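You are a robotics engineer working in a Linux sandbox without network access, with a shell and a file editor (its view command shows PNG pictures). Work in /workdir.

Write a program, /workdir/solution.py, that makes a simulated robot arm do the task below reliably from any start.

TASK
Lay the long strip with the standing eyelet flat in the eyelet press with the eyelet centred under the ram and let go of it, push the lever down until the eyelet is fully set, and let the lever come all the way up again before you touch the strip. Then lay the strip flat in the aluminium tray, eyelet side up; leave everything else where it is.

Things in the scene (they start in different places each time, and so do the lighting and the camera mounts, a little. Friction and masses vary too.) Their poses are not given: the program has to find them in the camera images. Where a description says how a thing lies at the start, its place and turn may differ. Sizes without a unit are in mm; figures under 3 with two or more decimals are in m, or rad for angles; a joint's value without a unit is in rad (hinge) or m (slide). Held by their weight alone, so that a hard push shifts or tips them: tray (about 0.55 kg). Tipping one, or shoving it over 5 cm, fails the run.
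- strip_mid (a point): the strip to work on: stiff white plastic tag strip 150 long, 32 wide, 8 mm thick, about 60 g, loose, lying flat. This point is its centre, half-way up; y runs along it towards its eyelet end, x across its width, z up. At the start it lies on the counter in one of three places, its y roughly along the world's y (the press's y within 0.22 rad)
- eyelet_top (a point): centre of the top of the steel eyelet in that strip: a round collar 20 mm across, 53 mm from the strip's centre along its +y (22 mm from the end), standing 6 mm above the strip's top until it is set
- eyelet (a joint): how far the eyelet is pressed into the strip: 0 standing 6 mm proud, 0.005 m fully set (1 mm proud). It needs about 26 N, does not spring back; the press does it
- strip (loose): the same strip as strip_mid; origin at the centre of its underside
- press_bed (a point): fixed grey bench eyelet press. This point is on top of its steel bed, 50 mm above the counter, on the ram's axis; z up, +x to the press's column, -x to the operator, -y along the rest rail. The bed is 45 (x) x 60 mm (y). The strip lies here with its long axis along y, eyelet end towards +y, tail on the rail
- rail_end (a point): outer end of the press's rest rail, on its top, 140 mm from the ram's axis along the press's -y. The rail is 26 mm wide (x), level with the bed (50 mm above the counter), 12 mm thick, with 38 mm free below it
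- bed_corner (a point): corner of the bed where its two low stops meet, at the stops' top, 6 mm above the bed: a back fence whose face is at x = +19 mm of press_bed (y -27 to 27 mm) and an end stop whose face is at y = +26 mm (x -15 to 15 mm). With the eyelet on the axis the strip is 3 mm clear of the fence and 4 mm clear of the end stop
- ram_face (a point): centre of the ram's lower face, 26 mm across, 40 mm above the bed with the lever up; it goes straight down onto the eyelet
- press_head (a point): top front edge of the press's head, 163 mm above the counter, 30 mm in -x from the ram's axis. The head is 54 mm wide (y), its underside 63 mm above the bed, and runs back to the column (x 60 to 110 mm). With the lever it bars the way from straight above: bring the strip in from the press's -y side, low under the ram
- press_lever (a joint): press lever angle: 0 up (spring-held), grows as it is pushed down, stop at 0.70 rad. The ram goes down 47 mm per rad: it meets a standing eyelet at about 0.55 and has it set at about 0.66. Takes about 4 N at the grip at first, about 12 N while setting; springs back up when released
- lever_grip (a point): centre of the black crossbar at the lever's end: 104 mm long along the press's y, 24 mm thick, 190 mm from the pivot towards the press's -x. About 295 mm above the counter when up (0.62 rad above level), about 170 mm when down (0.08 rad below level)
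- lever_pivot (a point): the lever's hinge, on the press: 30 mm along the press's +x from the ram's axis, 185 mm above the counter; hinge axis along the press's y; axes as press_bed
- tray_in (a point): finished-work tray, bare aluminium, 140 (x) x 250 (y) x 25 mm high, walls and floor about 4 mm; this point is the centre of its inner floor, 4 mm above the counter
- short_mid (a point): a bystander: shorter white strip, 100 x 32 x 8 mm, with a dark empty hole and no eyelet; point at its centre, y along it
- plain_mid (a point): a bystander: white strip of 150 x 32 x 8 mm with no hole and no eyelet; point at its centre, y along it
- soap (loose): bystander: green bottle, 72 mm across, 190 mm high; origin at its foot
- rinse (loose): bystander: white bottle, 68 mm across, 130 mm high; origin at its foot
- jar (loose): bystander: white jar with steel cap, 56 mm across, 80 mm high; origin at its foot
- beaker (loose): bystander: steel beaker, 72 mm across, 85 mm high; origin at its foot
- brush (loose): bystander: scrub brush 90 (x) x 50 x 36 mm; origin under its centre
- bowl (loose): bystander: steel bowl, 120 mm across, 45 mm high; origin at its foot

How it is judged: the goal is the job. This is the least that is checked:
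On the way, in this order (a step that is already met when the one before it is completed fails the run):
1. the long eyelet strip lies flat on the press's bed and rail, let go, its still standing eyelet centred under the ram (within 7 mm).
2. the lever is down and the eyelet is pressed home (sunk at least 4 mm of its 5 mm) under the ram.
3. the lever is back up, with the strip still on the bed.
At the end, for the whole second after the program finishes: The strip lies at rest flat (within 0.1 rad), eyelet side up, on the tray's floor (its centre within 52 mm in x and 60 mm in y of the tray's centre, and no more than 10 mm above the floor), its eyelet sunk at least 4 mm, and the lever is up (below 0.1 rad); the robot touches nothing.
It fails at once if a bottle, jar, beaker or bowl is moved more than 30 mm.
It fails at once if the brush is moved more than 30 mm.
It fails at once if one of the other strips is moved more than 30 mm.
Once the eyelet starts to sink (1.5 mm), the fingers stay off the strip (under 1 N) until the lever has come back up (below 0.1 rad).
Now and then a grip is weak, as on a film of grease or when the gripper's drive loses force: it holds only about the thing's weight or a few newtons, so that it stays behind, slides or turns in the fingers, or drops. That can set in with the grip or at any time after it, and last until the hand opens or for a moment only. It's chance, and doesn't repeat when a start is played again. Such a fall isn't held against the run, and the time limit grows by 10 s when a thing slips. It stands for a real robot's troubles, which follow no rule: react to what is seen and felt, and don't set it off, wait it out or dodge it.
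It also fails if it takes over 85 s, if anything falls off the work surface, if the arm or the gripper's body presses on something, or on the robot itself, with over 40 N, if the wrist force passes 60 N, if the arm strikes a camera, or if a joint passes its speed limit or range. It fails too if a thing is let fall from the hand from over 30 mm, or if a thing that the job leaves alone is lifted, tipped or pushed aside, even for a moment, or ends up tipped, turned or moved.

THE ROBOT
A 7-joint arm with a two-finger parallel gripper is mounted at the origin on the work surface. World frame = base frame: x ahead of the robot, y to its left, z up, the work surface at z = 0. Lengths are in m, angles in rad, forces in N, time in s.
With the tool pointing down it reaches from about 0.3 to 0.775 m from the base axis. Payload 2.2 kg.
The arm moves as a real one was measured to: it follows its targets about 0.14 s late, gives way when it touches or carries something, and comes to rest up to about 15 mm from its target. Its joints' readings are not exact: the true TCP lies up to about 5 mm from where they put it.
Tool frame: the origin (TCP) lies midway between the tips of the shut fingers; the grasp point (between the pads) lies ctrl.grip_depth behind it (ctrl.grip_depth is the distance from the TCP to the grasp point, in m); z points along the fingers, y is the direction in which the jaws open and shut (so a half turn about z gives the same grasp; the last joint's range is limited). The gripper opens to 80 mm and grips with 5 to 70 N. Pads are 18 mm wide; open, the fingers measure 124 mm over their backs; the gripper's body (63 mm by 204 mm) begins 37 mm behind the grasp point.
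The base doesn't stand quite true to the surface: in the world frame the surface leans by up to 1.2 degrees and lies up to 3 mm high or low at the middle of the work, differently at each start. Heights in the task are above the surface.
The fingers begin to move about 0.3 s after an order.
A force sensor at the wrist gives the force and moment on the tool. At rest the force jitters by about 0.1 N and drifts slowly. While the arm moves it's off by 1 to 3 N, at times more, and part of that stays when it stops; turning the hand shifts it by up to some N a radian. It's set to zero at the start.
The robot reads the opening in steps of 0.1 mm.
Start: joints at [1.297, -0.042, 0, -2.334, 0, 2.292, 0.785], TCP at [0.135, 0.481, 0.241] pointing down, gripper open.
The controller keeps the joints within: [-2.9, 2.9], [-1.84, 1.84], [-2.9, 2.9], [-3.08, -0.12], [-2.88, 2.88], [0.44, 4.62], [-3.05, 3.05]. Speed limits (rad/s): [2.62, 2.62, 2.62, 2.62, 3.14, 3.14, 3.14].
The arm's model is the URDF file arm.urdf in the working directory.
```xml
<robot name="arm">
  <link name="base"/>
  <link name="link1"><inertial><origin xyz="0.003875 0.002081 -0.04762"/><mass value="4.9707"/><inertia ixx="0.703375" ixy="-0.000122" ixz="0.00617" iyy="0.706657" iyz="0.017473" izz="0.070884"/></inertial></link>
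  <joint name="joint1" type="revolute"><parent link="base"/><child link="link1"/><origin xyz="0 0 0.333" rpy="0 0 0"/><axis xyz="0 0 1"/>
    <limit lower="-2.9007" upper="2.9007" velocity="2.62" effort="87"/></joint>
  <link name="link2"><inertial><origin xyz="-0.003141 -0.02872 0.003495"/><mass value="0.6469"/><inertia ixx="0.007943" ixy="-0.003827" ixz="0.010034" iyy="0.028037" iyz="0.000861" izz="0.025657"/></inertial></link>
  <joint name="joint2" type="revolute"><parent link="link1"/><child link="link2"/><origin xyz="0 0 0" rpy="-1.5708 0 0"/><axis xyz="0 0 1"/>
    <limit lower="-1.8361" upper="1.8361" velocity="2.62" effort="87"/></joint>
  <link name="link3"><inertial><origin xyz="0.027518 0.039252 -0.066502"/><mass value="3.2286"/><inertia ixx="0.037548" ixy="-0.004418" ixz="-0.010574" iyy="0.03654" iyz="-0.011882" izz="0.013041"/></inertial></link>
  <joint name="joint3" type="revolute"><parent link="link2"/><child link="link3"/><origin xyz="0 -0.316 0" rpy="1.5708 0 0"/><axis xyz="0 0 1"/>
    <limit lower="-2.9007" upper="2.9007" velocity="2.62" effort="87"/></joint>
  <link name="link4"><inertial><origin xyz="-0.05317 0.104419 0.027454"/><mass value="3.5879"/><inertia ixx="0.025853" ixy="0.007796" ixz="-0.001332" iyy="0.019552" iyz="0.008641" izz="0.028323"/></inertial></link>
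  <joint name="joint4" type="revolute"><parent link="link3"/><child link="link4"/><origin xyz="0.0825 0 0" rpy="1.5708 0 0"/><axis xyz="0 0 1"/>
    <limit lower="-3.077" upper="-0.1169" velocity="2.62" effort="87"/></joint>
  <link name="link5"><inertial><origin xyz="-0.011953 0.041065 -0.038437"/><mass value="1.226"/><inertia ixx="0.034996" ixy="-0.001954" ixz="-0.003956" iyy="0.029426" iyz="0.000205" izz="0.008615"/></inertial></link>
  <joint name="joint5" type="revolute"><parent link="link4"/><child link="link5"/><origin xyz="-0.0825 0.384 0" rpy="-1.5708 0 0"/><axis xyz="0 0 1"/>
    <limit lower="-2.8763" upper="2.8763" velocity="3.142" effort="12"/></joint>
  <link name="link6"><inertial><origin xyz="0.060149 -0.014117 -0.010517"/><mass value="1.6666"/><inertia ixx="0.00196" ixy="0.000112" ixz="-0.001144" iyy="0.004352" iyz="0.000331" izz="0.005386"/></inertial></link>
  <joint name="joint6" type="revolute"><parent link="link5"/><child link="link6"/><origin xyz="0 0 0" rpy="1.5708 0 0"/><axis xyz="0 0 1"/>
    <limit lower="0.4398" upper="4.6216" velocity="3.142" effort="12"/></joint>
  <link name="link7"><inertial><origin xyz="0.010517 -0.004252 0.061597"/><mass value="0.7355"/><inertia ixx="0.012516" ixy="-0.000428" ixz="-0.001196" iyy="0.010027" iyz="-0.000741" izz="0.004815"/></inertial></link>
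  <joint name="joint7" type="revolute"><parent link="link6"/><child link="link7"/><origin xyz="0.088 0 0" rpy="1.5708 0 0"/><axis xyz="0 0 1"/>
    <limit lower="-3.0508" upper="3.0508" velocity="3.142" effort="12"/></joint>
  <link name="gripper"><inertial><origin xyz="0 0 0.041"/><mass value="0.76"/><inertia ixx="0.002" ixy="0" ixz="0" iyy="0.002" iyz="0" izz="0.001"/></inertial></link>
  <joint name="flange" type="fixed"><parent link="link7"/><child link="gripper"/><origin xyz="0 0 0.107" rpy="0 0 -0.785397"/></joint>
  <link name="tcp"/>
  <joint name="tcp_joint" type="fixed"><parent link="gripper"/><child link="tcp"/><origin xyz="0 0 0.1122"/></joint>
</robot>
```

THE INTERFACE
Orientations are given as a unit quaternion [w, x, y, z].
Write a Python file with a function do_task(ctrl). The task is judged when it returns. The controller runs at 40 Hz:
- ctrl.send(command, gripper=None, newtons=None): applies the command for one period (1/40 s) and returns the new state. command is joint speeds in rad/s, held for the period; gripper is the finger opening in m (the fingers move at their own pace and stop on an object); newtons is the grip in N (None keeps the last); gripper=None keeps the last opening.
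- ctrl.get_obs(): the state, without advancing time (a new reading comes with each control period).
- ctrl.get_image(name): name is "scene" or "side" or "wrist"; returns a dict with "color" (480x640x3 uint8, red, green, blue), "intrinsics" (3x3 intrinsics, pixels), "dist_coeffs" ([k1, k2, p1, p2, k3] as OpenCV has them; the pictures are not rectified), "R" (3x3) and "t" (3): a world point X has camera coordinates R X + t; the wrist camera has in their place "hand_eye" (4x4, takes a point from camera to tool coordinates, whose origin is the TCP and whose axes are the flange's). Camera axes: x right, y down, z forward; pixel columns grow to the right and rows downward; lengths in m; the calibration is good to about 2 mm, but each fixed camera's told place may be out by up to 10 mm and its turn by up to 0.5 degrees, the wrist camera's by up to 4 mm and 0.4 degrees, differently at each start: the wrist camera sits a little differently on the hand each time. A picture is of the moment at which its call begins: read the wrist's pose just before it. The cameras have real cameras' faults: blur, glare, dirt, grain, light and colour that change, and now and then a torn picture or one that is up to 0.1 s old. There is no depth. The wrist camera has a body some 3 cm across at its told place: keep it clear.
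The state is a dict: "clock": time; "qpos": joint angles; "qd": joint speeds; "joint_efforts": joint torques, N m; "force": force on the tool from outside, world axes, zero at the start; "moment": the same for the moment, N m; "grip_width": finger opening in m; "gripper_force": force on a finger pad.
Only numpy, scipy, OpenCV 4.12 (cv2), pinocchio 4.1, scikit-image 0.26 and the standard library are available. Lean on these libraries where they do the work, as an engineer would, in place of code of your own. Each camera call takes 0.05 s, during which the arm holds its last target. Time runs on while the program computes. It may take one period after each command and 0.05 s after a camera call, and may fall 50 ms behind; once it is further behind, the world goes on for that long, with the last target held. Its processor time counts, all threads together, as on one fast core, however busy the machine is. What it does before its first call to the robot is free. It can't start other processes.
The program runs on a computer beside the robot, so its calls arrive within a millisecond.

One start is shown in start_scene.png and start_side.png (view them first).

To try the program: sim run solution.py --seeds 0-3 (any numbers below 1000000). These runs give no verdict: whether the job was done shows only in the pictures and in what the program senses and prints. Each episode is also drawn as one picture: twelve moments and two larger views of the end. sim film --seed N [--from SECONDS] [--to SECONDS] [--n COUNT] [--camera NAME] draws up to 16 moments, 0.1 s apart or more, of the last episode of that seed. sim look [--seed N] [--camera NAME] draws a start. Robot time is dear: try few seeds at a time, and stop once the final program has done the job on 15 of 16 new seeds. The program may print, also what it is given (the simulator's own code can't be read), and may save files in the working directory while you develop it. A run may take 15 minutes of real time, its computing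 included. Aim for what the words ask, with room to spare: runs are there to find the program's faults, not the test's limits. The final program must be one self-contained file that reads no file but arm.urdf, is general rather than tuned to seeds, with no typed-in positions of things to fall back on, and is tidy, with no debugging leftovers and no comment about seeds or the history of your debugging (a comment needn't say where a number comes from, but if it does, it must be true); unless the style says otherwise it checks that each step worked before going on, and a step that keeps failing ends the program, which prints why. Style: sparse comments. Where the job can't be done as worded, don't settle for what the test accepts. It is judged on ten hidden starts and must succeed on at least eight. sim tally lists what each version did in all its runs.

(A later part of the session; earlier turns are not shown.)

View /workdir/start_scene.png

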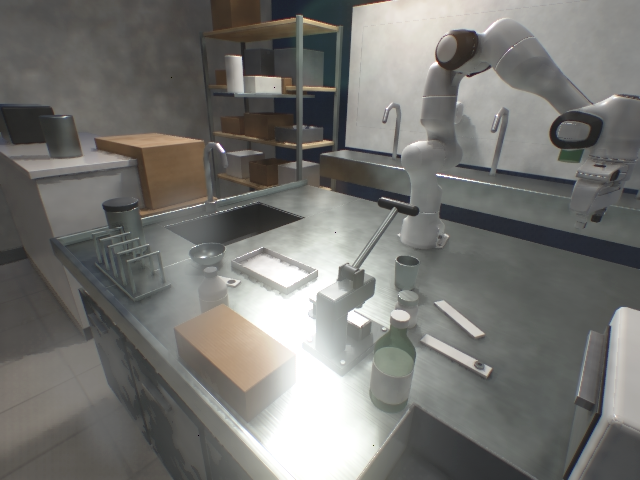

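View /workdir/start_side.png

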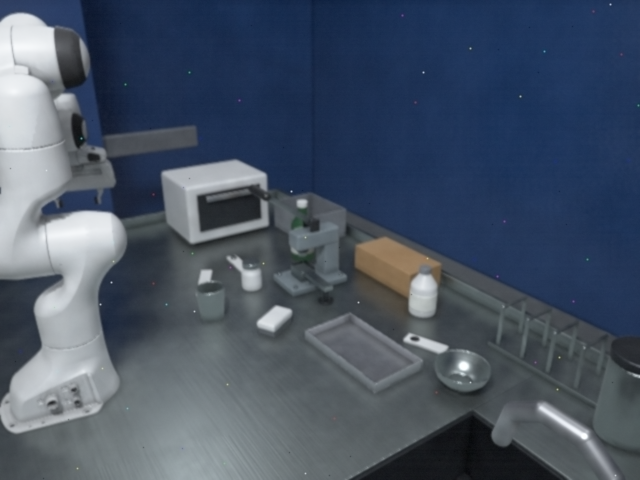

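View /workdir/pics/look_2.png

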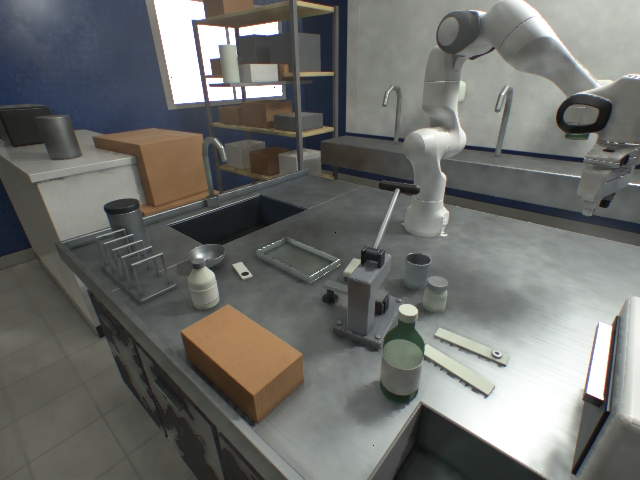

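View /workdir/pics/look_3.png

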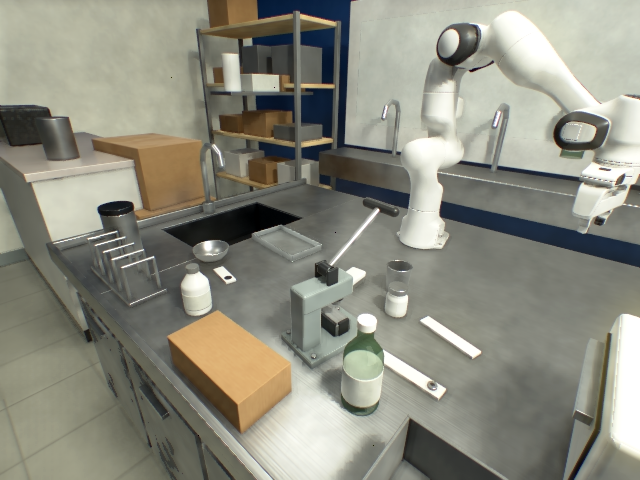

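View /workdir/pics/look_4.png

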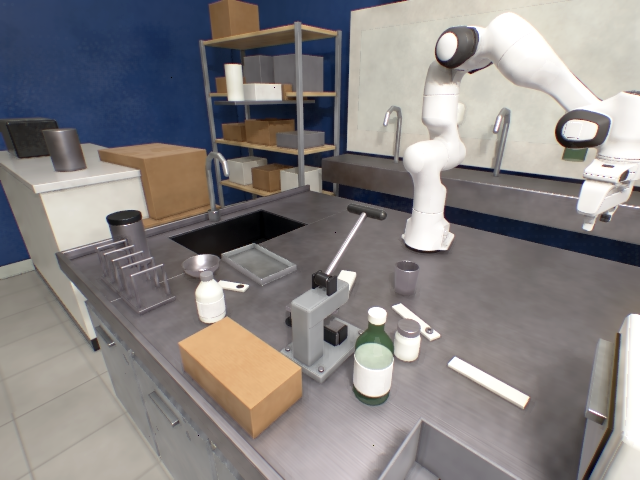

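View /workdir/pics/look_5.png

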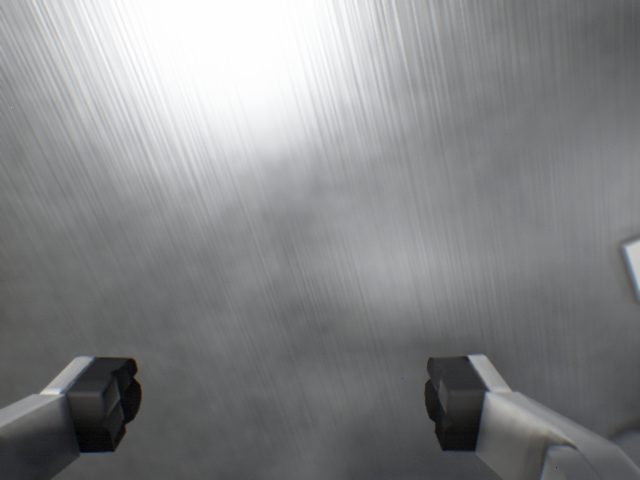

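```bash
mkdir -p /workdir/dev/data; cd /workdir; cat > dev/p0.py <<'E'
import numpy as np, pickle, time
def do_task(ctrl):
    np.set_printoptions(precision=4,suppress=True)
    o=ctrl.get_obs(); print(o); print(ctrl.grip_depth, [a for a in dir(ctrl) if not a.startswith('_')])
    d={}
    for n in ('scene','side','wrist'):
        im=ctrl.get_image(n); d[n]=im
        print(n,{k:v for k,v in im.items() if k!='color'})
    pickle.dump(d,open('dev/data/p0.pkl','wb'))
E
sim run dev/p0.py --seeds 0
```

```text
seed 0: ran (1.45 s)
  peaks (forces smoothed over 0.04 s; joint_speed as a share of its limit): {'wrist_N': 0.02, 'joint_speed': 0.0}
  printed:
    {'clock': 0.0, 'qpos': array([ 1.2969, -0.042 ,  0.0001, -2.3351, -0.    ,  2.2922,  0.7854]), 'qd': array([-0.0023, -0.0009, -0.0021, -0.0003,  0.0009,  0.0033,  0.0003]), 'joint_efforts': array([ -0.1046, -27.1314,  -0.1208,  20.7755,   0.468 ,   2.3165,
            -0.0571]), 'force': array([0., 0., 0.]), 'moment': array([-0.0017, -0.0011, -0.0025]), 'gripper_force': 0.0, 'grip_width': 0.08047}
    0.0088 ['MotionError', 'get_image', 'get_obs', 'grip_depth', 'send']
    scene {'intrinsics': array([[332.1778,   0.    , 319.5   ],
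           [  0.    , 332.1778, 239.5   ],
           [  0.    ,   0.    ,   1.    ]]), 'dist_coeffs': array([ 0.001 , -0.0002,  0.    ,  0.    ,  0.    ]), 'R': array([[-0.6244,  0.7808,  0.0202],
           [ 0.3294,  0.2868, -0.8996],
           [-0.7082, -0.5551, -0.4363]]), 't': array([ 0.3654, -0.0139,  1.3133])}
    side {'intrinsics': array([[537.64,   0.  , 319.5 ],
           [  0.  , 537.64, 239.5 ],
           [  0.  ,   0.  ,   1.  ]]), 'dist_coeffs': array([0., 0., 0., 0., 0.]), 'R': array([[ 0.8242, -0.5658, -0.023 ],
           [-0.2498, -0.3268, -0.9115],
           [ 0.5082,  0.757 , -0.4107]]), 't': array([-0.476 ,  0.2982,  1.1584])}
    wrist {'intrinsics': array([[388.57,   0.  , 314.81],
           [  0.  , 388.52, 244.15],
           [  0.  ,   0.  ,   1.  ]]), 'dist_coeffs': array([-0.0498,  0.0519, -0.0003,  0.0008, -0.0152]), 'hand_eye': array([[ 0.    , -0.9508, -0.3099,  0.0664],
           [ 1.    , -0.0002,  0.0007,  0.0113],
           [-0.0007, -0.3099,  0.9508, -0.0921],
           [ 0.    ,  0.    ,  0.    ,  1.    ]])}
1 run
```

```bash
cd /workdir; cat > dev/a.py <<'E'
import numpy as np,pickle,cv2
d=pickle.load(open('dev/data/p0.pkl','rb'))
def bp(im,u,v,z):
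    K,R,t=im['intrinsics'],im['R'],im['t'];c=-R.T@t;r=R.T@np.linalg.solve(K,[u,v,1]);return (c+r*(z-c[2])/r[2]).round(3)
s=d['scene']
print(-s['R'].T@s['t'],-d['side']['R'].T@d['side']['t'])
for n,u,v,z in [('grip',404,203,.295),('pivot',351,266,.185),('tray',308,246,.01),('eye',433,359,.01),('plain',454,317,.008),('short',272,276,.008),('soap',383,400,0),('beaker',397,288,0),('rinse',232,312,0),('bowl',202,260,0),('brush',318,275,.03),('box',236,345,.07),('oven',590,440,0),('s1',472,346,.008),('s1',455,368,.008),('s2',450,337,.008),('s2',410,372,.008),('s3',415,321,.008),('s3',488,381,.008),('tray3',258,262,.01),('tray2',286,242,.01)]: print(n,bp(s,u,v,z))
cv2.imwrite('dev/side0.png',cv2.resize(d['side']['color'][:,:,::-1],None,fx=2,fy=2,interpolation=cv2.INTER_CUBIC))
E
python3 dev/a.py; ls pics
```

View /workdir/dev/side0.png

```text
[1.16280109 0.44763891 0.55304333] [-0.12191436 -1.04873159  0.73667655]
grip [0.461 0.146 0.295]
pivot [0.624 0.114 0.185]
tray [ 0.35  -0.241  0.01 ]
eye [0.584 0.314 0.01 ]
plain [0.407 0.301 0.008]
short [ 0.573 -0.196  0.008]
soap [0.736 0.277 0.   ]
beaker [0.371 0.122 0.   ]
rinse [ 0.754 -0.158  0.   ]
bowl [ 0.645 -0.454  0.   ]
brush [ 0.505 -0.071  0.03 ]
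box [0.866 0.009 0.07 ]
oven [0.578 0.593 0.   ]
s1 [0.485 0.368 0.008]
s1 [0.576 0.359 0.008]
s2 [0.488 0.318 0.008]
s2 [0.647 0.29  0.008]
s3 [0.487 0.23  0.008]
s3 [0.567 0.423 0.008]
tray3 [ 0.545 -0.29   0.01 ]
tray2 [ 0.379 -0.323  0.01 ]
look_1.png
look_2.png
look_3.png
look_4.png
look_5.png
```

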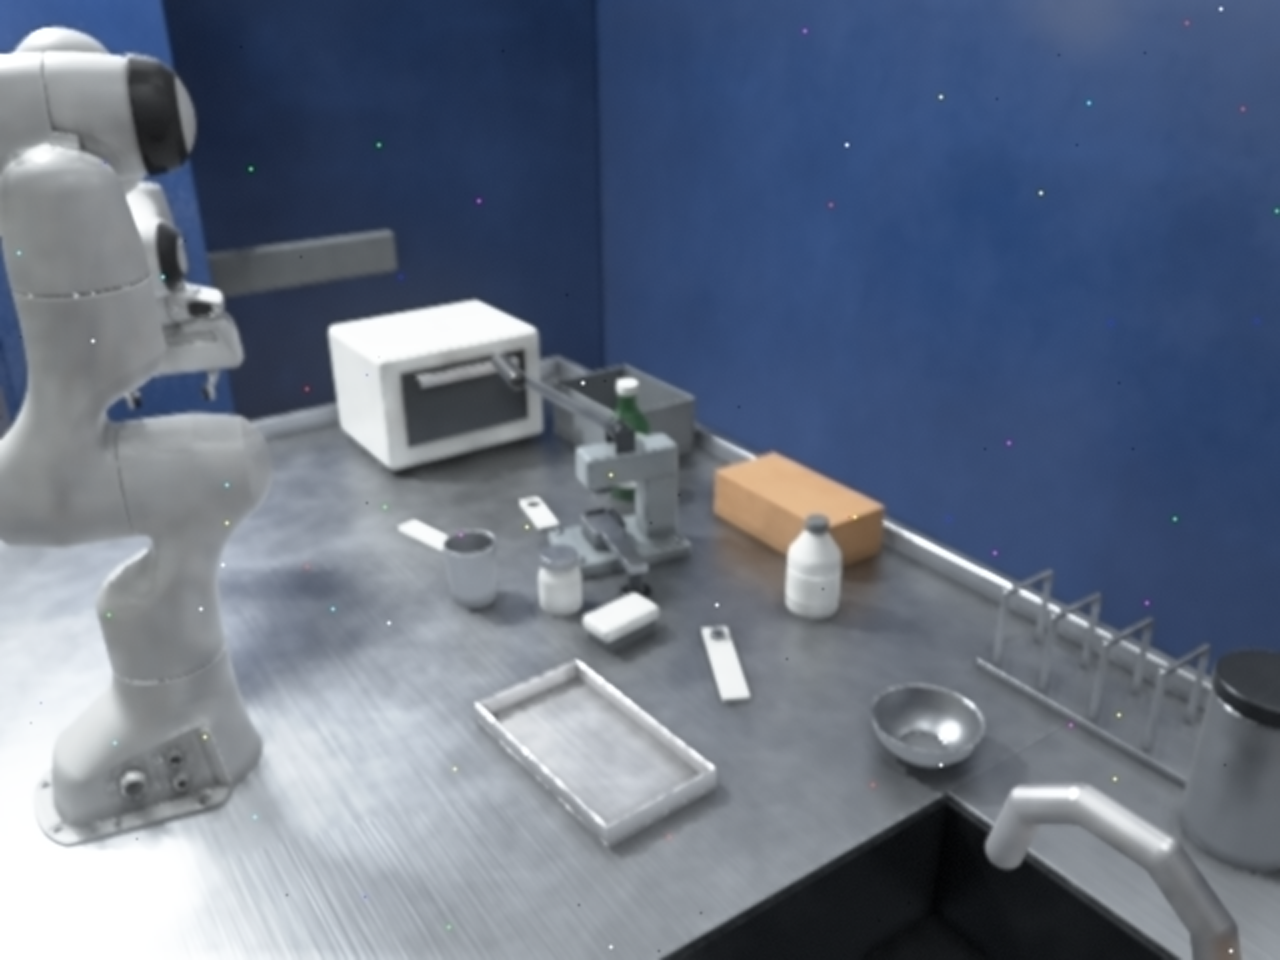

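```bash
cd /workdir; cat > dev/lib0.py <<'E'
import numpy as np, pickle, time, pinocchio as pin
from scipy.spatial.transform import Rotation as Rot
DT=1/40
QLO=np.array([-2.9,-1.84,-2.9,-3.08,-2.88,.44,-3.05]);QHI=np.array([2.9,1.84,2.9,-.12,2.88,4.62,3.05])
def hand(yaw,tilt=0.,roll=0.):
    return Rot.from_euler('z',yaw).as_matrix()@np.diag([1.,-1,-1])@Rot.from_euler('y',tilt).as_matrix()@Rot.from_euler('x',roll).as_matrix()
class Arm:
    def __init__(s,ctrl):
        s.c=ctrl;s.m=pin.buildModelFromUrdf('arm.urdf');s.d=s.m.createData();s.f=s.m.getFrameId('tcp')
        s.o=ctrl.get_obs();s.qc=s.o['qpos'].copy();s.qd=s.qc.copy();s.log=[];s.shots=[]
    def fk(s,q):
        pin.framesForwardKinematics(s.m,s.d,q);return s.d.oMf[s.f].homogeneous.copy()
    def ik(s,p,R,q):
        q=q.copy()
        for i in range(30):
            T=s.fk(q);e=np.r_[p-T[:3,3],pin.log3(R@T[:3,:3].T)]
            if np.abs(e).max()<1e-5:break
            J=pin.computeFrameJacobian(s.m,s.d,q,s.f,pin.LOCAL_WORLD_ALIGNED)
            q+=J.T@np.linalg.solve(J@J.T+1e-5*np.eye(6),e)
        return q
    def step(s,q,**k):
        v=(q-s.qc)/DT;s.o=s.c.send(v,**k);s.qc=s.qc+v*DT
        s.log.append(np.r_[s.o['clock'],s.qc,s.o['qpos'],s.o['force'],s.o['moment']])
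    def move(s,p,R,T):
        T0=s.fk(s.qd);w=pin.log3(R@T0[:3,:3].T);n=int(T/DT)
        for i in range(1,n+1):
            u=i/n;u=u**3*(10-15*u+6*u*u)
            s.qd=s.ik(T0[:3,3]+u*(np.array(p)-T0[:3,3]),pin.exp3(u*w)@T0[:3,:3],s.qd);s.step(s.qd)
    def wait(s,T,**k):
        for i in range(int(T/DT)):s.step(s.qd,**k)
    def shot(s,name='wrist'):
        o=s.c.get_obs();im=s.c.get_image(name);im['T']=s.fk(o['qpos']);im['q']=o['qpos'];im['name']=name;im['w']=o['grip_width'];s.shots.append(im);return im
E
cat dev/lib0.py > dev/p1.py; cat >> dev/p1.py <<'E'
def do_task(ctrl):
    np.set_printoptions(precision=4,suppress=True)
    a=Arm(ctrl);a.shot('scene');a.shot('side');a.shot()
    for p,t,T in [((.2,.45,.40),.0,1.2),((.47,.27,.40),.31,1.6),((.52,.02,.42),.31,1.3),((.47,-.25,.40),.31,1.4),((.58,-.15,.28),.7,1.5),((.58,-.1,.17),.7,1.2)]:
        R=hand(np.pi/2,t);a.move(p,R,T);a.wait(.5);im=a.shot()
        print(im['T'][:3,3]-p,pin.log3(im['T'][:3,:3]@R.T),a.o['force'],a.o['qpos'],a.o['qpos']-a.qc)
    import os
    n=len([f for f in os.listdir('dev/data') if f.startswith('p1_')])
    pickle.dump((a.shots,np.array(a.log)),open(f'dev/data/p1_{time.time():.0f}_{int(a.shots[0]["t"][0]*1e5)}.pkl','wb'))
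E
python3 - <<'E'
import sys;sys.path.insert(0,'dev')
from lib0 import *
print(hand(np.pi/2,.31))
E
```

```text
[[ 2.11460531e-16  1.00000000e+00  6.77366244e-17]
 [ 9.52333570e-01 -2.22044605e-16  3.05058636e-01]
 [ 3.05058636e-01  0.00000000e+00 -9.52333570e-01]]
```

```bash
cd /workdir; sim run dev/p1.py --seeds 0-2; ls dev/data; cat > dev/mont.py <<'E'
import sys,pickle,cv2,numpy as np
def mont(ims,cols=3,sc=1):
    ims=[i for i in ims]
    while len(ims)%cols: ims.append(np.zeros_like(ims[0]))
    m=np.vstack([np.hstack(ims[i:i+cols]) for i in range(0,len(ims),cols)])
    return cv2.resize(m,None,fx=sc,fy=sc,interpolation=cv2.INTER_AREA if sc<1 else cv2.INTER_CUBIC)
if __name__=='__main__':
    sh,_=pickle.load(open(sys.argv[1],'rb'))
    cv2.imwrite(sys.argv[2],mont([s['color'][:,:,::-1] for s in sh[int(sys.argv[3]):]]))
E
i=0; for f in dev/data/p1_*; do python3 dev/mont.py $f dev/m$i.png 3; i=$((i+1)); done
```

```text
seed 0: ran (12.87 s)
  peaks (forces smoothed over 0.04 s; joint_speed as a share of its limit): {'wrist_N': 1.97, 'joint_speed': 0.29}
  printed:
    [-0.0029  0.0018 -0.0042] [ 0.0135  0.0141 -0.0149] [-2.0084  0.5312 -0.2584] [ 1.2534 -0.2159 -0.093  -2.1121 -0.0017  1.904   0.3925] [ 0.0011 -0.0017 -0.0013 -0.0141  0.0187  0.0195  0.0088]
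    [-0.0048 -0.005  -0.0032] [-0.0135  0.0005 -0.0064] [-2.4816  0.0621  2.0747] [ 1.0659 -0.1964 -0.5931 -2.1001  0.1744  2.0688 -0.3781] [ 0.0046 -0.0202 -0.0019 -0.0233 -0.0275  0.0046  0.0209]
    [-0.0021  0.0013 -0.0029] [ 0.0234 -0.0068 -0.0154] [-2.2177  0.0099  2.4787] [ 0.8956 -0.2338 -0.895  -2.0034  0.1584  1.8681 -0.8039] [ 0.0004 -0.0211 -0.0003 -0.0266  0.0082  0.025   0.0105]
    [ 0.0007  0.0029 -0.0059] [-0.0105  0.0032 -0.0026] [-2.3717  0.5756  2.224 ] [ 0.7676  0.0686 -1.3805 -1.839   0.3102  1.6663 -1.4594] [ 0.0166 -0.0246  0.0058 -0.0221 -0.0287  0.0291  0.0254]
    [-0.0037  0.0006 -0.0044] [-0.02   0.011 -0.005] [-2.3617 -1.3378  4.9948] [ 0.3233  0.5643 -0.9636 -1.6848  0.9642  1.4747 -1.6269] [ 0.0167 -0.0109 -0.0038 -0.0225 -0.0201  0.0253  0.0076]
    [-0.0015 -0.0008 -0.0013] [-0.0057  0.0234  0.0092] [-2.7271 -1.2629  4.8523] [ 0.363   0.6719 -0.8722 -1.8038  1.0768  1.6279 -1.7164] [-0.0096  0.0063  0.0083  0.0147 -0.0219 -0.0119  0.0151]
seed 1: ran (12.87 s)
  peaks (forces smoothed over 0.04 s; joint_speed as a share of its limit): {'wrist_N': 1.98, 'joint_speed': 0.29}
  printed:
    [-0.0029  0.0018 -0.0042] [ 0.0135  0.0141 -0.0148] [1.2026 1.115  0.0291] [ 1.2534 -0.2159 -0.093  -2.1121 -0.0017  1.904   0.3925] [ 0.0011 -0.0017 -0.0013 -0.0141  0.0187  0.0195  0.0089]
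    [-0.0048 -0.005  -0.0032] [-0.0135  0.0005 -0.0064] [ 0.8777  0.548  -1.5473] [ 1.0659 -0.1964 -0.5931 -2.1001  0.1744  2.0688 -0.3781] [ 0.0046 -0.0202 -0.0019 -0.0233 -0.0275  0.0046  0.0209]
    [-0.0021  0.0013 -0.0029] [ 0.0234 -0.0068 -0.0154] [ 0.8556 -0.2339 -0.941 ] [ 0.8956 -0.2338 -0.895  -2.0034  0.1584  1.8681 -0.8039] [ 0.0004 -0.0211 -0.0003 -0.0266  0.0082  0.025   0.0105]
    [ 0.0007  0.0029 -0.0059] [-0.0105  0.0032 -0.0026] [ 1.2089 -0.3642 -0.3518] [ 0.7676  0.0686 -1.3805 -1.839   0.3102  1.6663 -1.4594] [ 0.0166 -0.0246  0.0058 -0.0221 -0.0287  0.0291  0.0254]
    [-0.0037  0.0006 -0.0044] [-0.02   0.011 -0.005] [ 1.1319 -0.4964 -2.4751] [ 0.3233  0.5643 -0.9636 -1.6848  0.9642  1.4747 -1.6269] [ 0.0167 -0.0109 -0.0038 -0.0225 -0.0201  0.0253  0.0076]
    [-0.0015 -0.0008 -0.0013] [-0.0057  0.0234  0.0092] [ 1.3992 -0.8282 -3.1948] [ 0.363   0.6719 -0.8722 -1.8037  1.0768  1.6279 -1.7164] [-0.0096  0.0063  0.0083  0.0147 -0.0219 -0.0119  0.0151]
seed 2: ran (12.87 s)
  peaks (forces smoothed over 0.04 s; joint_speed as a share of its limit): {'wrist_N': 2.0, 'joint_speed': 0.29}
  printed:
    [-0.0029  0.0018 -0.0042] [ 0.0135  0.0141 -0.0149] [ 0.2584  0.084  -0.2906] [ 1.2534 -0.216  -0.093  -2.1121 -0.0017  1.904   0.3925] [ 0.0011 -0.0017 -0.0013 -0.0141  0.0187  0.0195  0.0088]
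    [-0.0048 -0.005  -0.0032] [-0.0135  0.0005 -0.0064] [0.0771 0.113  0.2209] [ 1.0659 -0.1964 -0.5931 -2.1001  0.1744  2.0688 -0.3781] [ 0.0046 -0.0202 -0.0019 -0.0233 -0.0275  0.0046  0.0209]
    [-0.0021  0.0013 -0.0029] [ 0.0234 -0.0068 -0.0154] [-0.0949  0.1441  0.2255] [ 0.8956 -0.2338 -0.895  -2.0034  0.1584  1.8681 -0.8039] [ 0.0004 -0.0211 -0.0003 -0.0266  0.0082  0.025   0.0105]
    [ 0.0007  0.0029 -0.0059] [-0.0105  0.0032 -0.0026] [ 0.2446  0.0003 -0.6963] [ 0.7676  0.0686 -1.3805 -1.839   0.3102  1.6663 -1.4594] [ 0.0166 -0.0246  0.0058 -0.0221 -0.0287  0.0291  0.0254]
    [-0.0037  0.0006 -0.0044] [-0.02   0.011 -0.005] [ 0.0804 -0.2341 -0.1261] [ 0.3233  0.5643 -0.9636 -1.6848  0.9642  1.4747 -1.6269] [ 0.0167 -0.0109 -0.0038 -0.0225 -0.0201  0.0253  0.0076]
    [-0.0015 -0.0008 -0.0013] [-0.0057  0.0234  0.0092] [ 0.2319 -0.1428 -0.2278] [ 0.363   0.6719 -0.8722 -1.8038  1.0768  1.6279 -1.7164] [-0.0096  0.0063  0.0083  0.0147 -0.0219 -0.0119  0.0151]
seed 0 drawn, picture: /workdir/pics/film_4_0.png
seed 1 drawn, picture: /workdir/pics/film_4_1.png
seed 2 drawn, picture: /workdir/pics/film_4_2.png
3 run
p0.pkl
p1_1799217617_36540.pkl
p1_1799217618_37560.pkl
p1_1799217618_40800.pkl
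```

View /workdir/dev/m0.png

View /workdir/dev/m1.png

View /workdir/dev/m2.png

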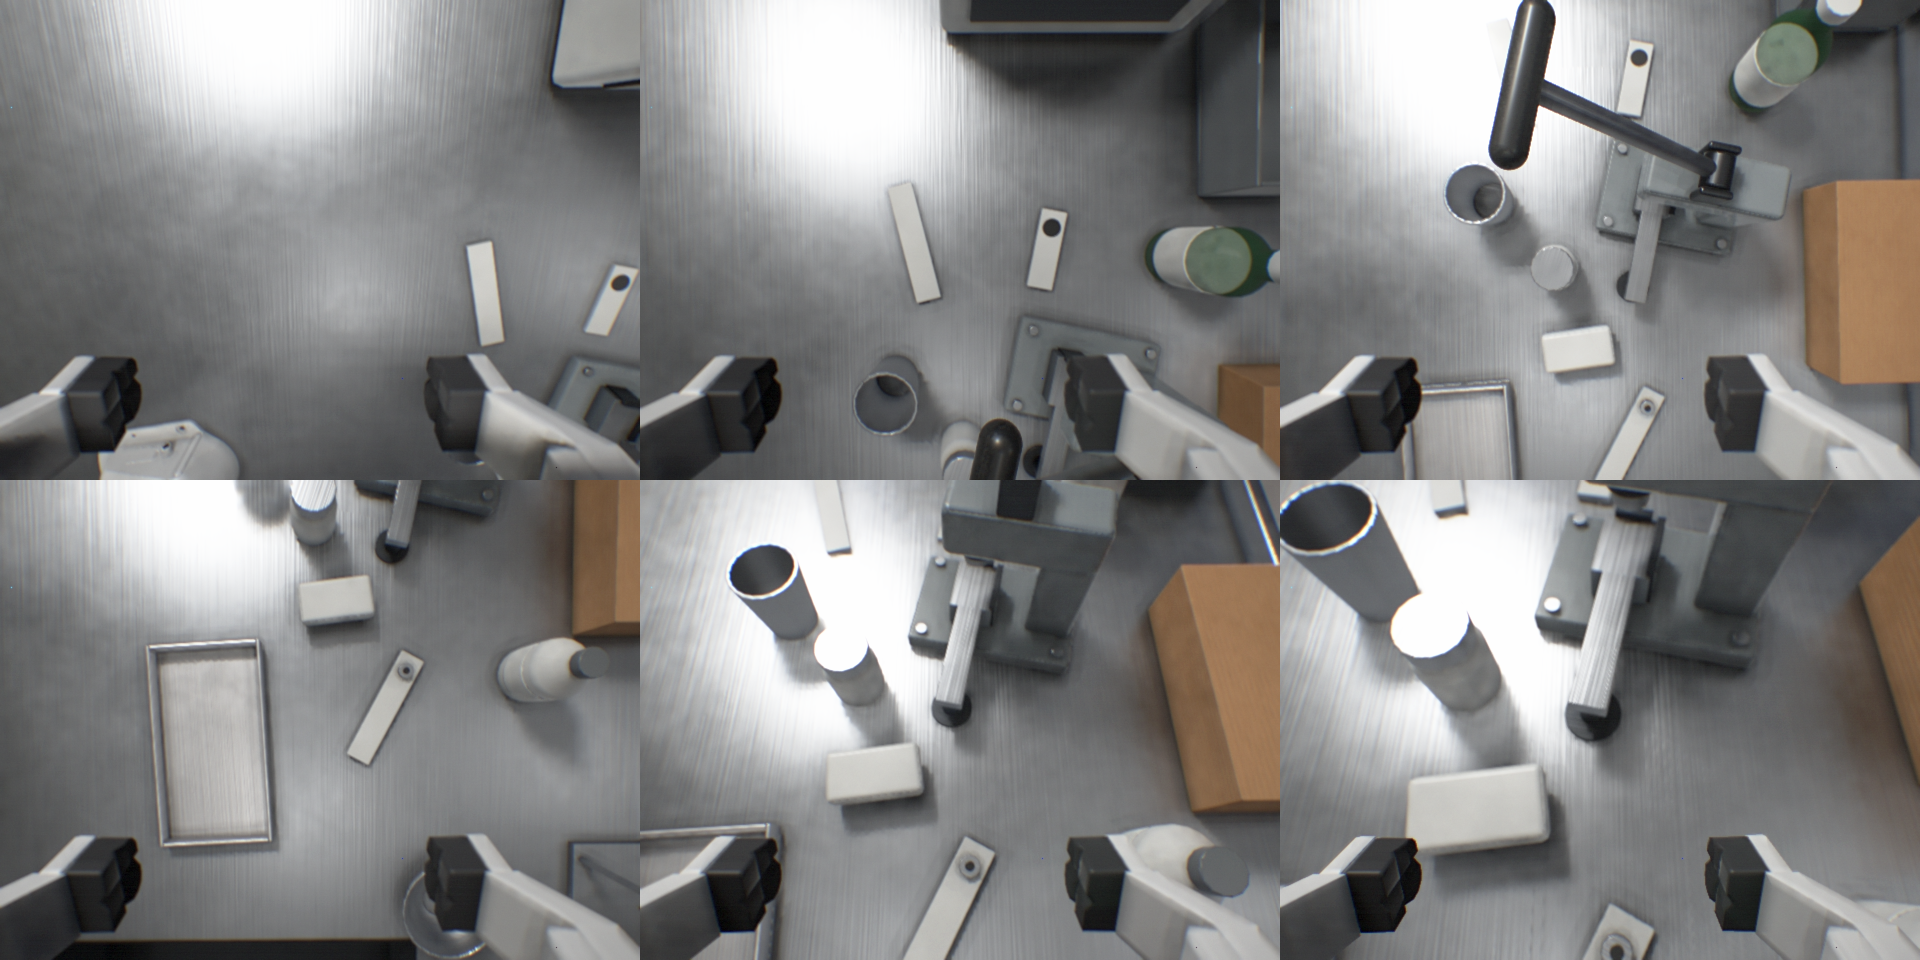

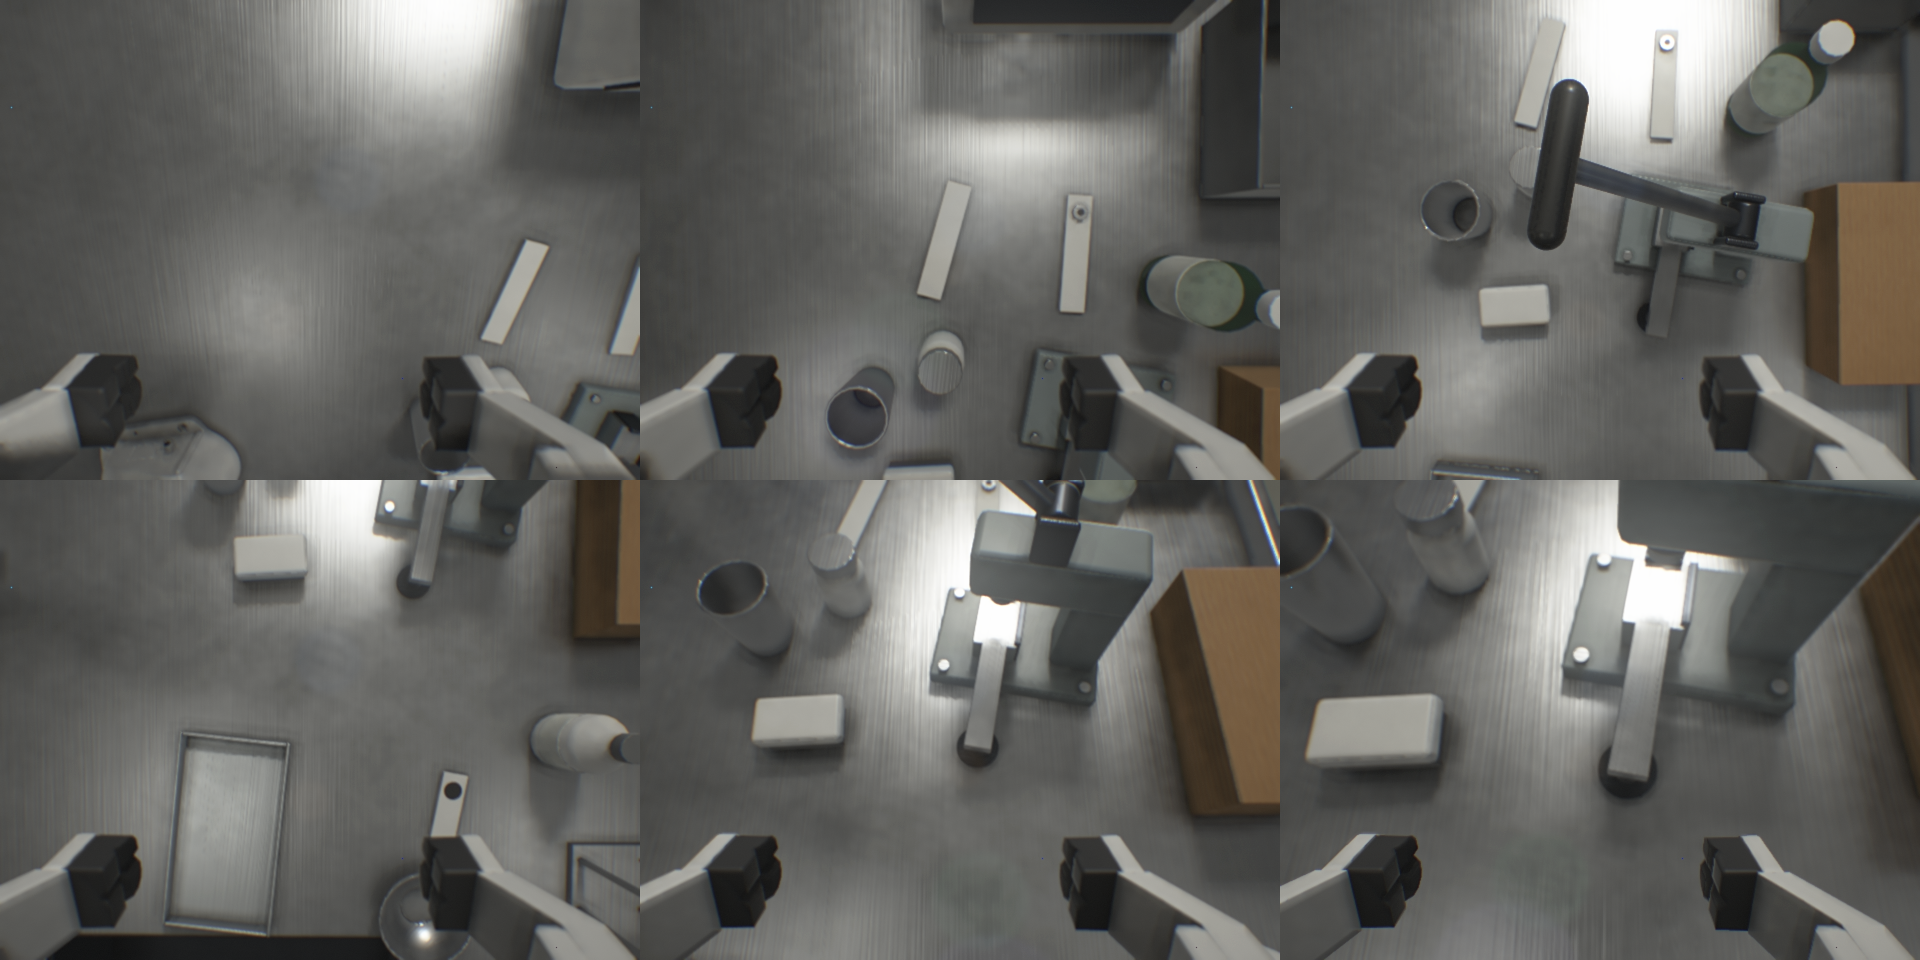

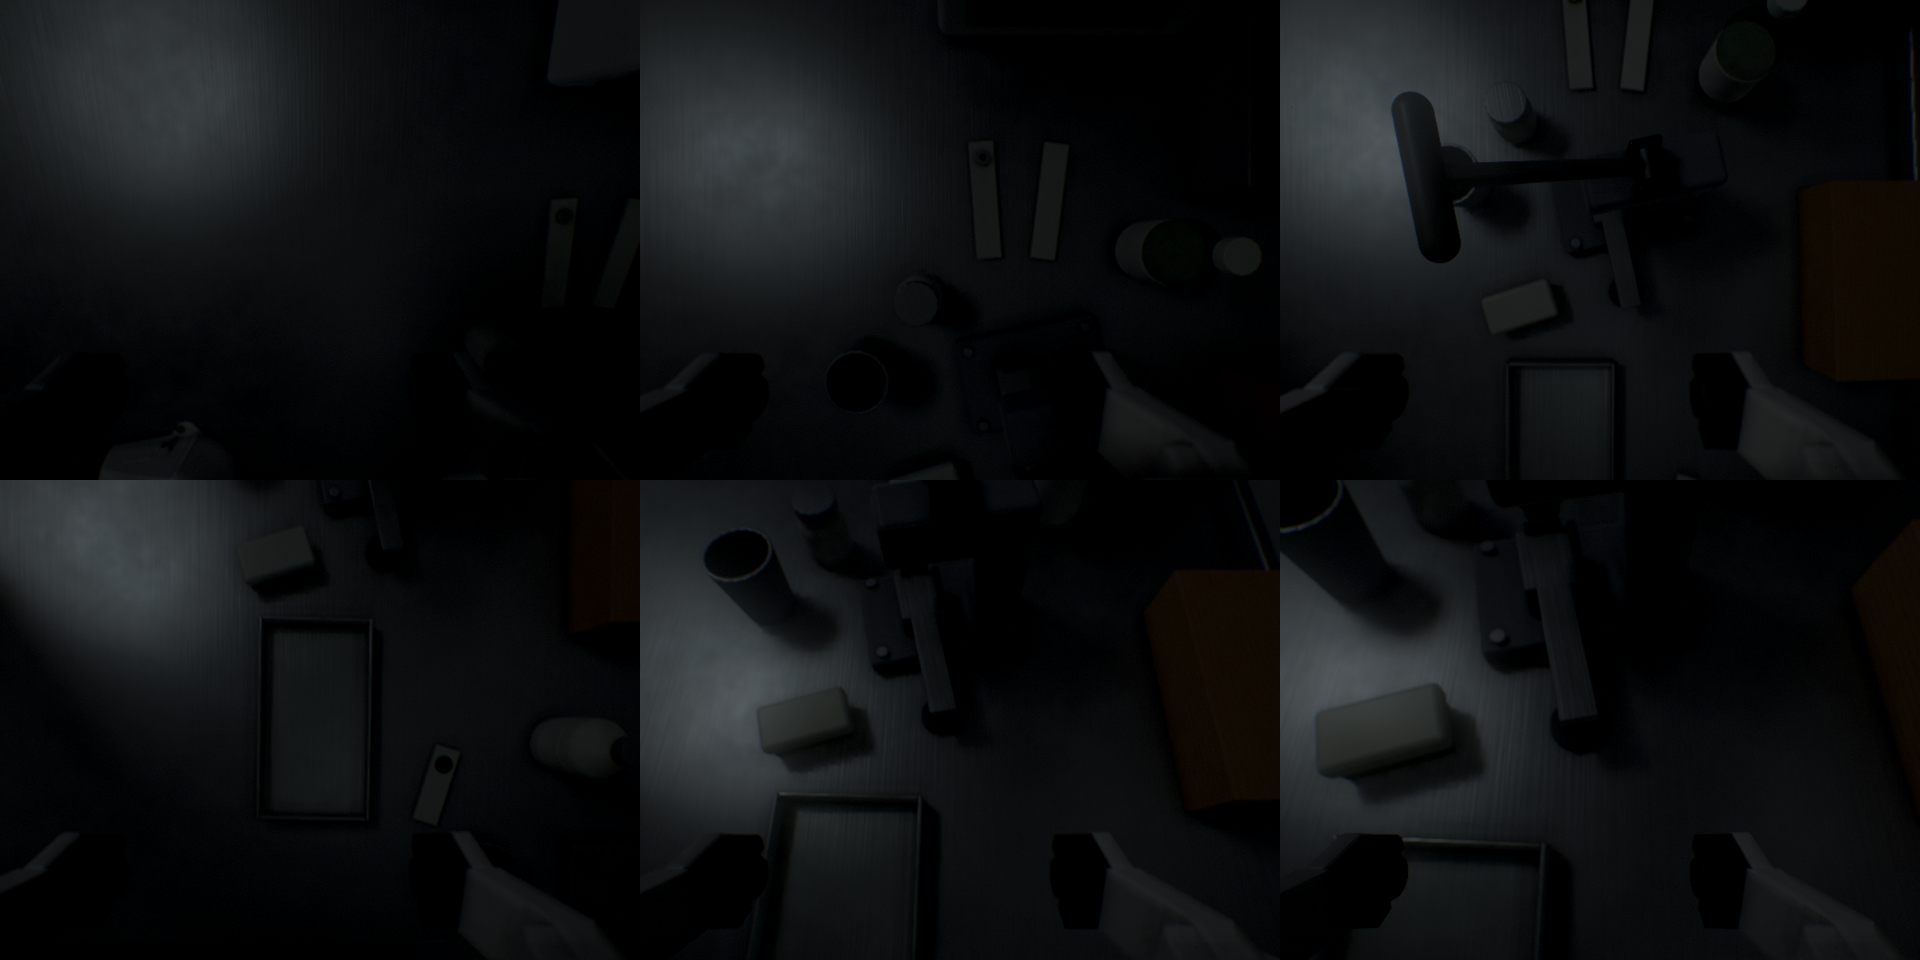

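```bash
cd /workdir; cat > dev/b.py <<'E'
import sys,glob;sys.path.insert(0,'dev')
from mont import *
sh,log=pickle.load(open(sorted(glob.glob('dev/data/p1_*'))[2],'rb'))
for s in sh: print(s['name'],np.percentile(s['color'],[1,10,25,50,75,99]))
def br(c): 
    c=cv2.GaussianBlur(c[:,:,::-1].astype(np.float32),(0,0),.8)
    return np.clip(255*np.log1p(c/2)/np.log1p(40),0,255).astype(np.uint8)
cv2.imwrite('dev/m0.png',mont([s['color'][:,:,::-1] for s in sh[:2]]+[br(s['color']) for s in sh[5:]]))
np.set_printoptions(precision=4,suppress=True,linewidth=200)
for f in sorted(glob.glob('dev/data/p1_*')):
    sh,log=pickle.load(open(f,'rb'));print(sh[2]['hand_eye'],sh[2]['intrinsics'],sh[2]['dist_coeffs'])
for r in log[0:150:4]: print(r[0].round(2),r[8:15]-r[1:8],r[15:18].round(1))
E
python3 dev/b.py
```

View /workdir/dev/m0.png

```text
scene [ 25.  49.  72.  93. 137. 255.]
side [  8.  33.  59.  75. 114. 152.]
wrist [ 0.  0.  0.  6. 23. 56.]
wrist [ 0.  0.  2.  9. 19. 59.]
wrist [ 0.  0.  0.  8. 21. 64.]
wrist [ 0.  0.  4. 12. 24. 77.]
wrist [ 0.  0.  2.  8. 18. 70.]
wrist [ 0.  0.  2. 12. 22. 79.]
wrist [ 0.  0.  2. 11. 20. 78.]
[[ 0.     -0.9508 -0.3099  0.0664]
 [ 1.     -0.0002  0.0007  0.0113]
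 [-0.0007 -0.3099  0.9508 -0.0921]
 [ 0.      0.      0.      1.    ]] [[388.57   0.   314.81]
 [  0.   388.52 244.15]
 [  0.     0.     1.  ]] [-0.0498  0.0519 -0.0003  0.0008 -0.0152]
[[ 0.     -0.9508 -0.3099  0.0664]
 [ 1.     -0.0002  0.0007  0.0113]
 [-0.0007 -0.3099  0.9508 -0.0921]
 [ 0.      0.      0.      1.    ]] [[388.57   0.   314.81]
 [  0.   388.52 244.15]
 [  0.     0.     1.  ]] [-0.0498  0.0519 -0.0003  0.0008 -0.0152]
[[ 0.     -0.9508 -0.3099  0.0664]
 [ 1.     -0.0002  0.0007  0.0113]
 [-0.0007 -0.3099  0.9508 -0.0921]
 [ 0.      0.      0.      1.    ]] [[388.57   0.   314.81]
 [  0.   388.52 244.15]
 [  0.     0.     1.  ]] [-0.0498  0.0519 -0.0003  0.0008 -0.0152]
0.18 [ 0.  0.  0. -0.  0.  0.  0.] [ 0.  -0.  -0.1]
0.28 [ 0.0006  0.0029  0.0008 -0.0013  0.      0.0041  0.0042] [-0.  -0.  -0.1]
0.38 [ 0.0032  0.0144  0.0041 -0.0066  0.0003  0.021   0.0212] [-0.2 -0.  -0.1]
0.48 [ 0.0079  0.0356  0.0095 -0.0175  0.0011  0.0529  0.0478] [-0.1  0.8 -0.3]
0.57 [ 0.0129  0.0588  0.0143 -0.0293  0.0028  0.0841  0.0718] [ 0.6  1.7 -0. ]
0.68 [ 0.0152  0.0728  0.0179 -0.0395  0.0057  0.1046  0.0886] [-1.1  1.  -2.6]
0.78 [ 0.0145  0.0726  0.0195 -0.0485  0.0093  0.1123  0.0959] [ 0.4  1.9 -3.6]
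0.88 [ 0.0119  0.0598  0.0188 -0.0549  0.0132  0.1082  0.0934] [ 0.3  0.8 -0.3]
0.98 [ 0.0085  0.0404  0.0158 -0.0566  0.0165  0.0945  0.0823] [ 2.7  0.4 -0.1]
1.08 [ 0.0053  0.021   0.0111 -0.0512  0.0188  0.0747  0.0648] [-0.4  1.6  1.5]
1.18 [ 0.0029  0.0067  0.0057 -0.0393  0.0201  0.0526  0.0441] [-0.3  0.3 -0.9]
1.27 [ 0.0014 -0.0006  0.001  -0.0248  0.0203  0.0331  0.0251] [1.8 1.5 1.6]
1.38 [ 0.0011 -0.0017 -0.0013 -0.0152  0.0198  0.0226  0.014 ] [1.6 1.2 1. ]
1.48 [ 0.0011 -0.0017 -0.0013 -0.0141  0.0193  0.0205  0.0106] [ 1.2  1.2 -0.1]
1.58 [ 0.0011 -0.0017 -0.0013 -0.0141  0.0189  0.0198  0.0095] [ 1.3  1.2 -0.1]
1.68 [ 0.0011 -0.0017 -0.0013 -0.0141  0.0188  0.0195  0.0091] [ 1.1  1.2 -0.1]
1.78 [ 0.0011 -0.0017 -0.0013 -0.0141  0.0187  0.0195  0.0089] [ 1.3  1.1 -0.1]
1.92 [ 0.0012 -0.0016 -0.0012 -0.014   0.0187  0.0194  0.009 ] [1.2 1.  0. ]
2.02 [ 0.0029  0.0009  0.0015 -0.0111  0.0186  0.0169  0.0132] [1.2 1.1 0. ]
2.12 [ 0.0087  0.0087  0.0094 -0.0018  0.0177  0.0089  0.0256] [ 0.4  1.7 -0.1]
2.22 [ 0.0178  0.0227  0.0209  0.0147  0.0161 -0.0062  0.0445] [ 1.9  2.5 -0.4]
2.33 [ 0.0268  0.0412  0.0339  0.0365  0.0142 -0.0276  0.0651] [0.4 2.  0.4]
2.42 [ 0.0337  0.0576  0.0467  0.0556  0.0108 -0.0447  0.0845] [-0.4  1.1  0.1]
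2.52 [ 0.0372  0.0645  0.058   0.0629  0.0038 -0.053   0.1011] [-0.7  3.9  1.9]
2.62 [ 0.0371  0.0592  0.0667  0.0569 -0.0089 -0.0545  0.1146] [1.1 2.8 2. ]
2.72 [ 0.0336  0.0435  0.0719  0.0406 -0.0292 -0.0505  0.1246] [ 1.8 -1.3  1.5]
2.82 [ 0.0277  0.022   0.0726  0.019  -0.0504 -0.0422  0.1295] [0.8 0.1 1. ]
2.92 [ 0.0207 -0.001   0.0684 -0.0042 -0.0619 -0.0305  0.1252] [0.5 0.  0.5]
3.02 [ 0.0147 -0.0273  0.0592 -0.0307 -0.0677 -0.016   0.1138] [ 2.1 -1.3 -1.1]
3.12 [ 0.0106 -0.0502  0.0456 -0.0518 -0.0677 -0.0042  0.0964] [ 1.9 -1.7  0.1]
3.22 [ 0.0079 -0.0605  0.0295 -0.0588 -0.0609  0.0016  0.0743] [ 3.2 -0.2 -2.5]
3.32 [ 0.0059 -0.057   0.0141 -0.0533 -0.0493  0.0038  0.0511] [ 1.3 -0.1 -1.9]
3.42 [ 0.0047 -0.045   0.0027 -0.0422 -0.0374  0.0045  0.032 ] [ 2.8  0.  -0.9]
3.52 [ 0.0046 -0.033  -0.0019 -0.0325 -0.0304  0.0046  0.0229] [ 0.8  0.4 -1.7]
3.62 [ 0.0046 -0.025  -0.0019 -0.027  -0.0282  0.0046  0.0213] [ 1.5  0.4 -2. ]
3.72 [ 0.0046 -0.021  -0.0019 -0.0244 -0.0275  0.0046  0.0209] [ 1.6  0.4 -1.9]
3.82 [ 0.0046 -0.0201 -0.0019 -0.0237 -0.0275  0.0046  0.0209] [ 1.   0.7 -1.8]
3.92 [ 0.0046 -0.0202 -0.0019 -0.0234 -0.0275  0.0046  0.0209] [ 1.   0.4 -1.6]
```

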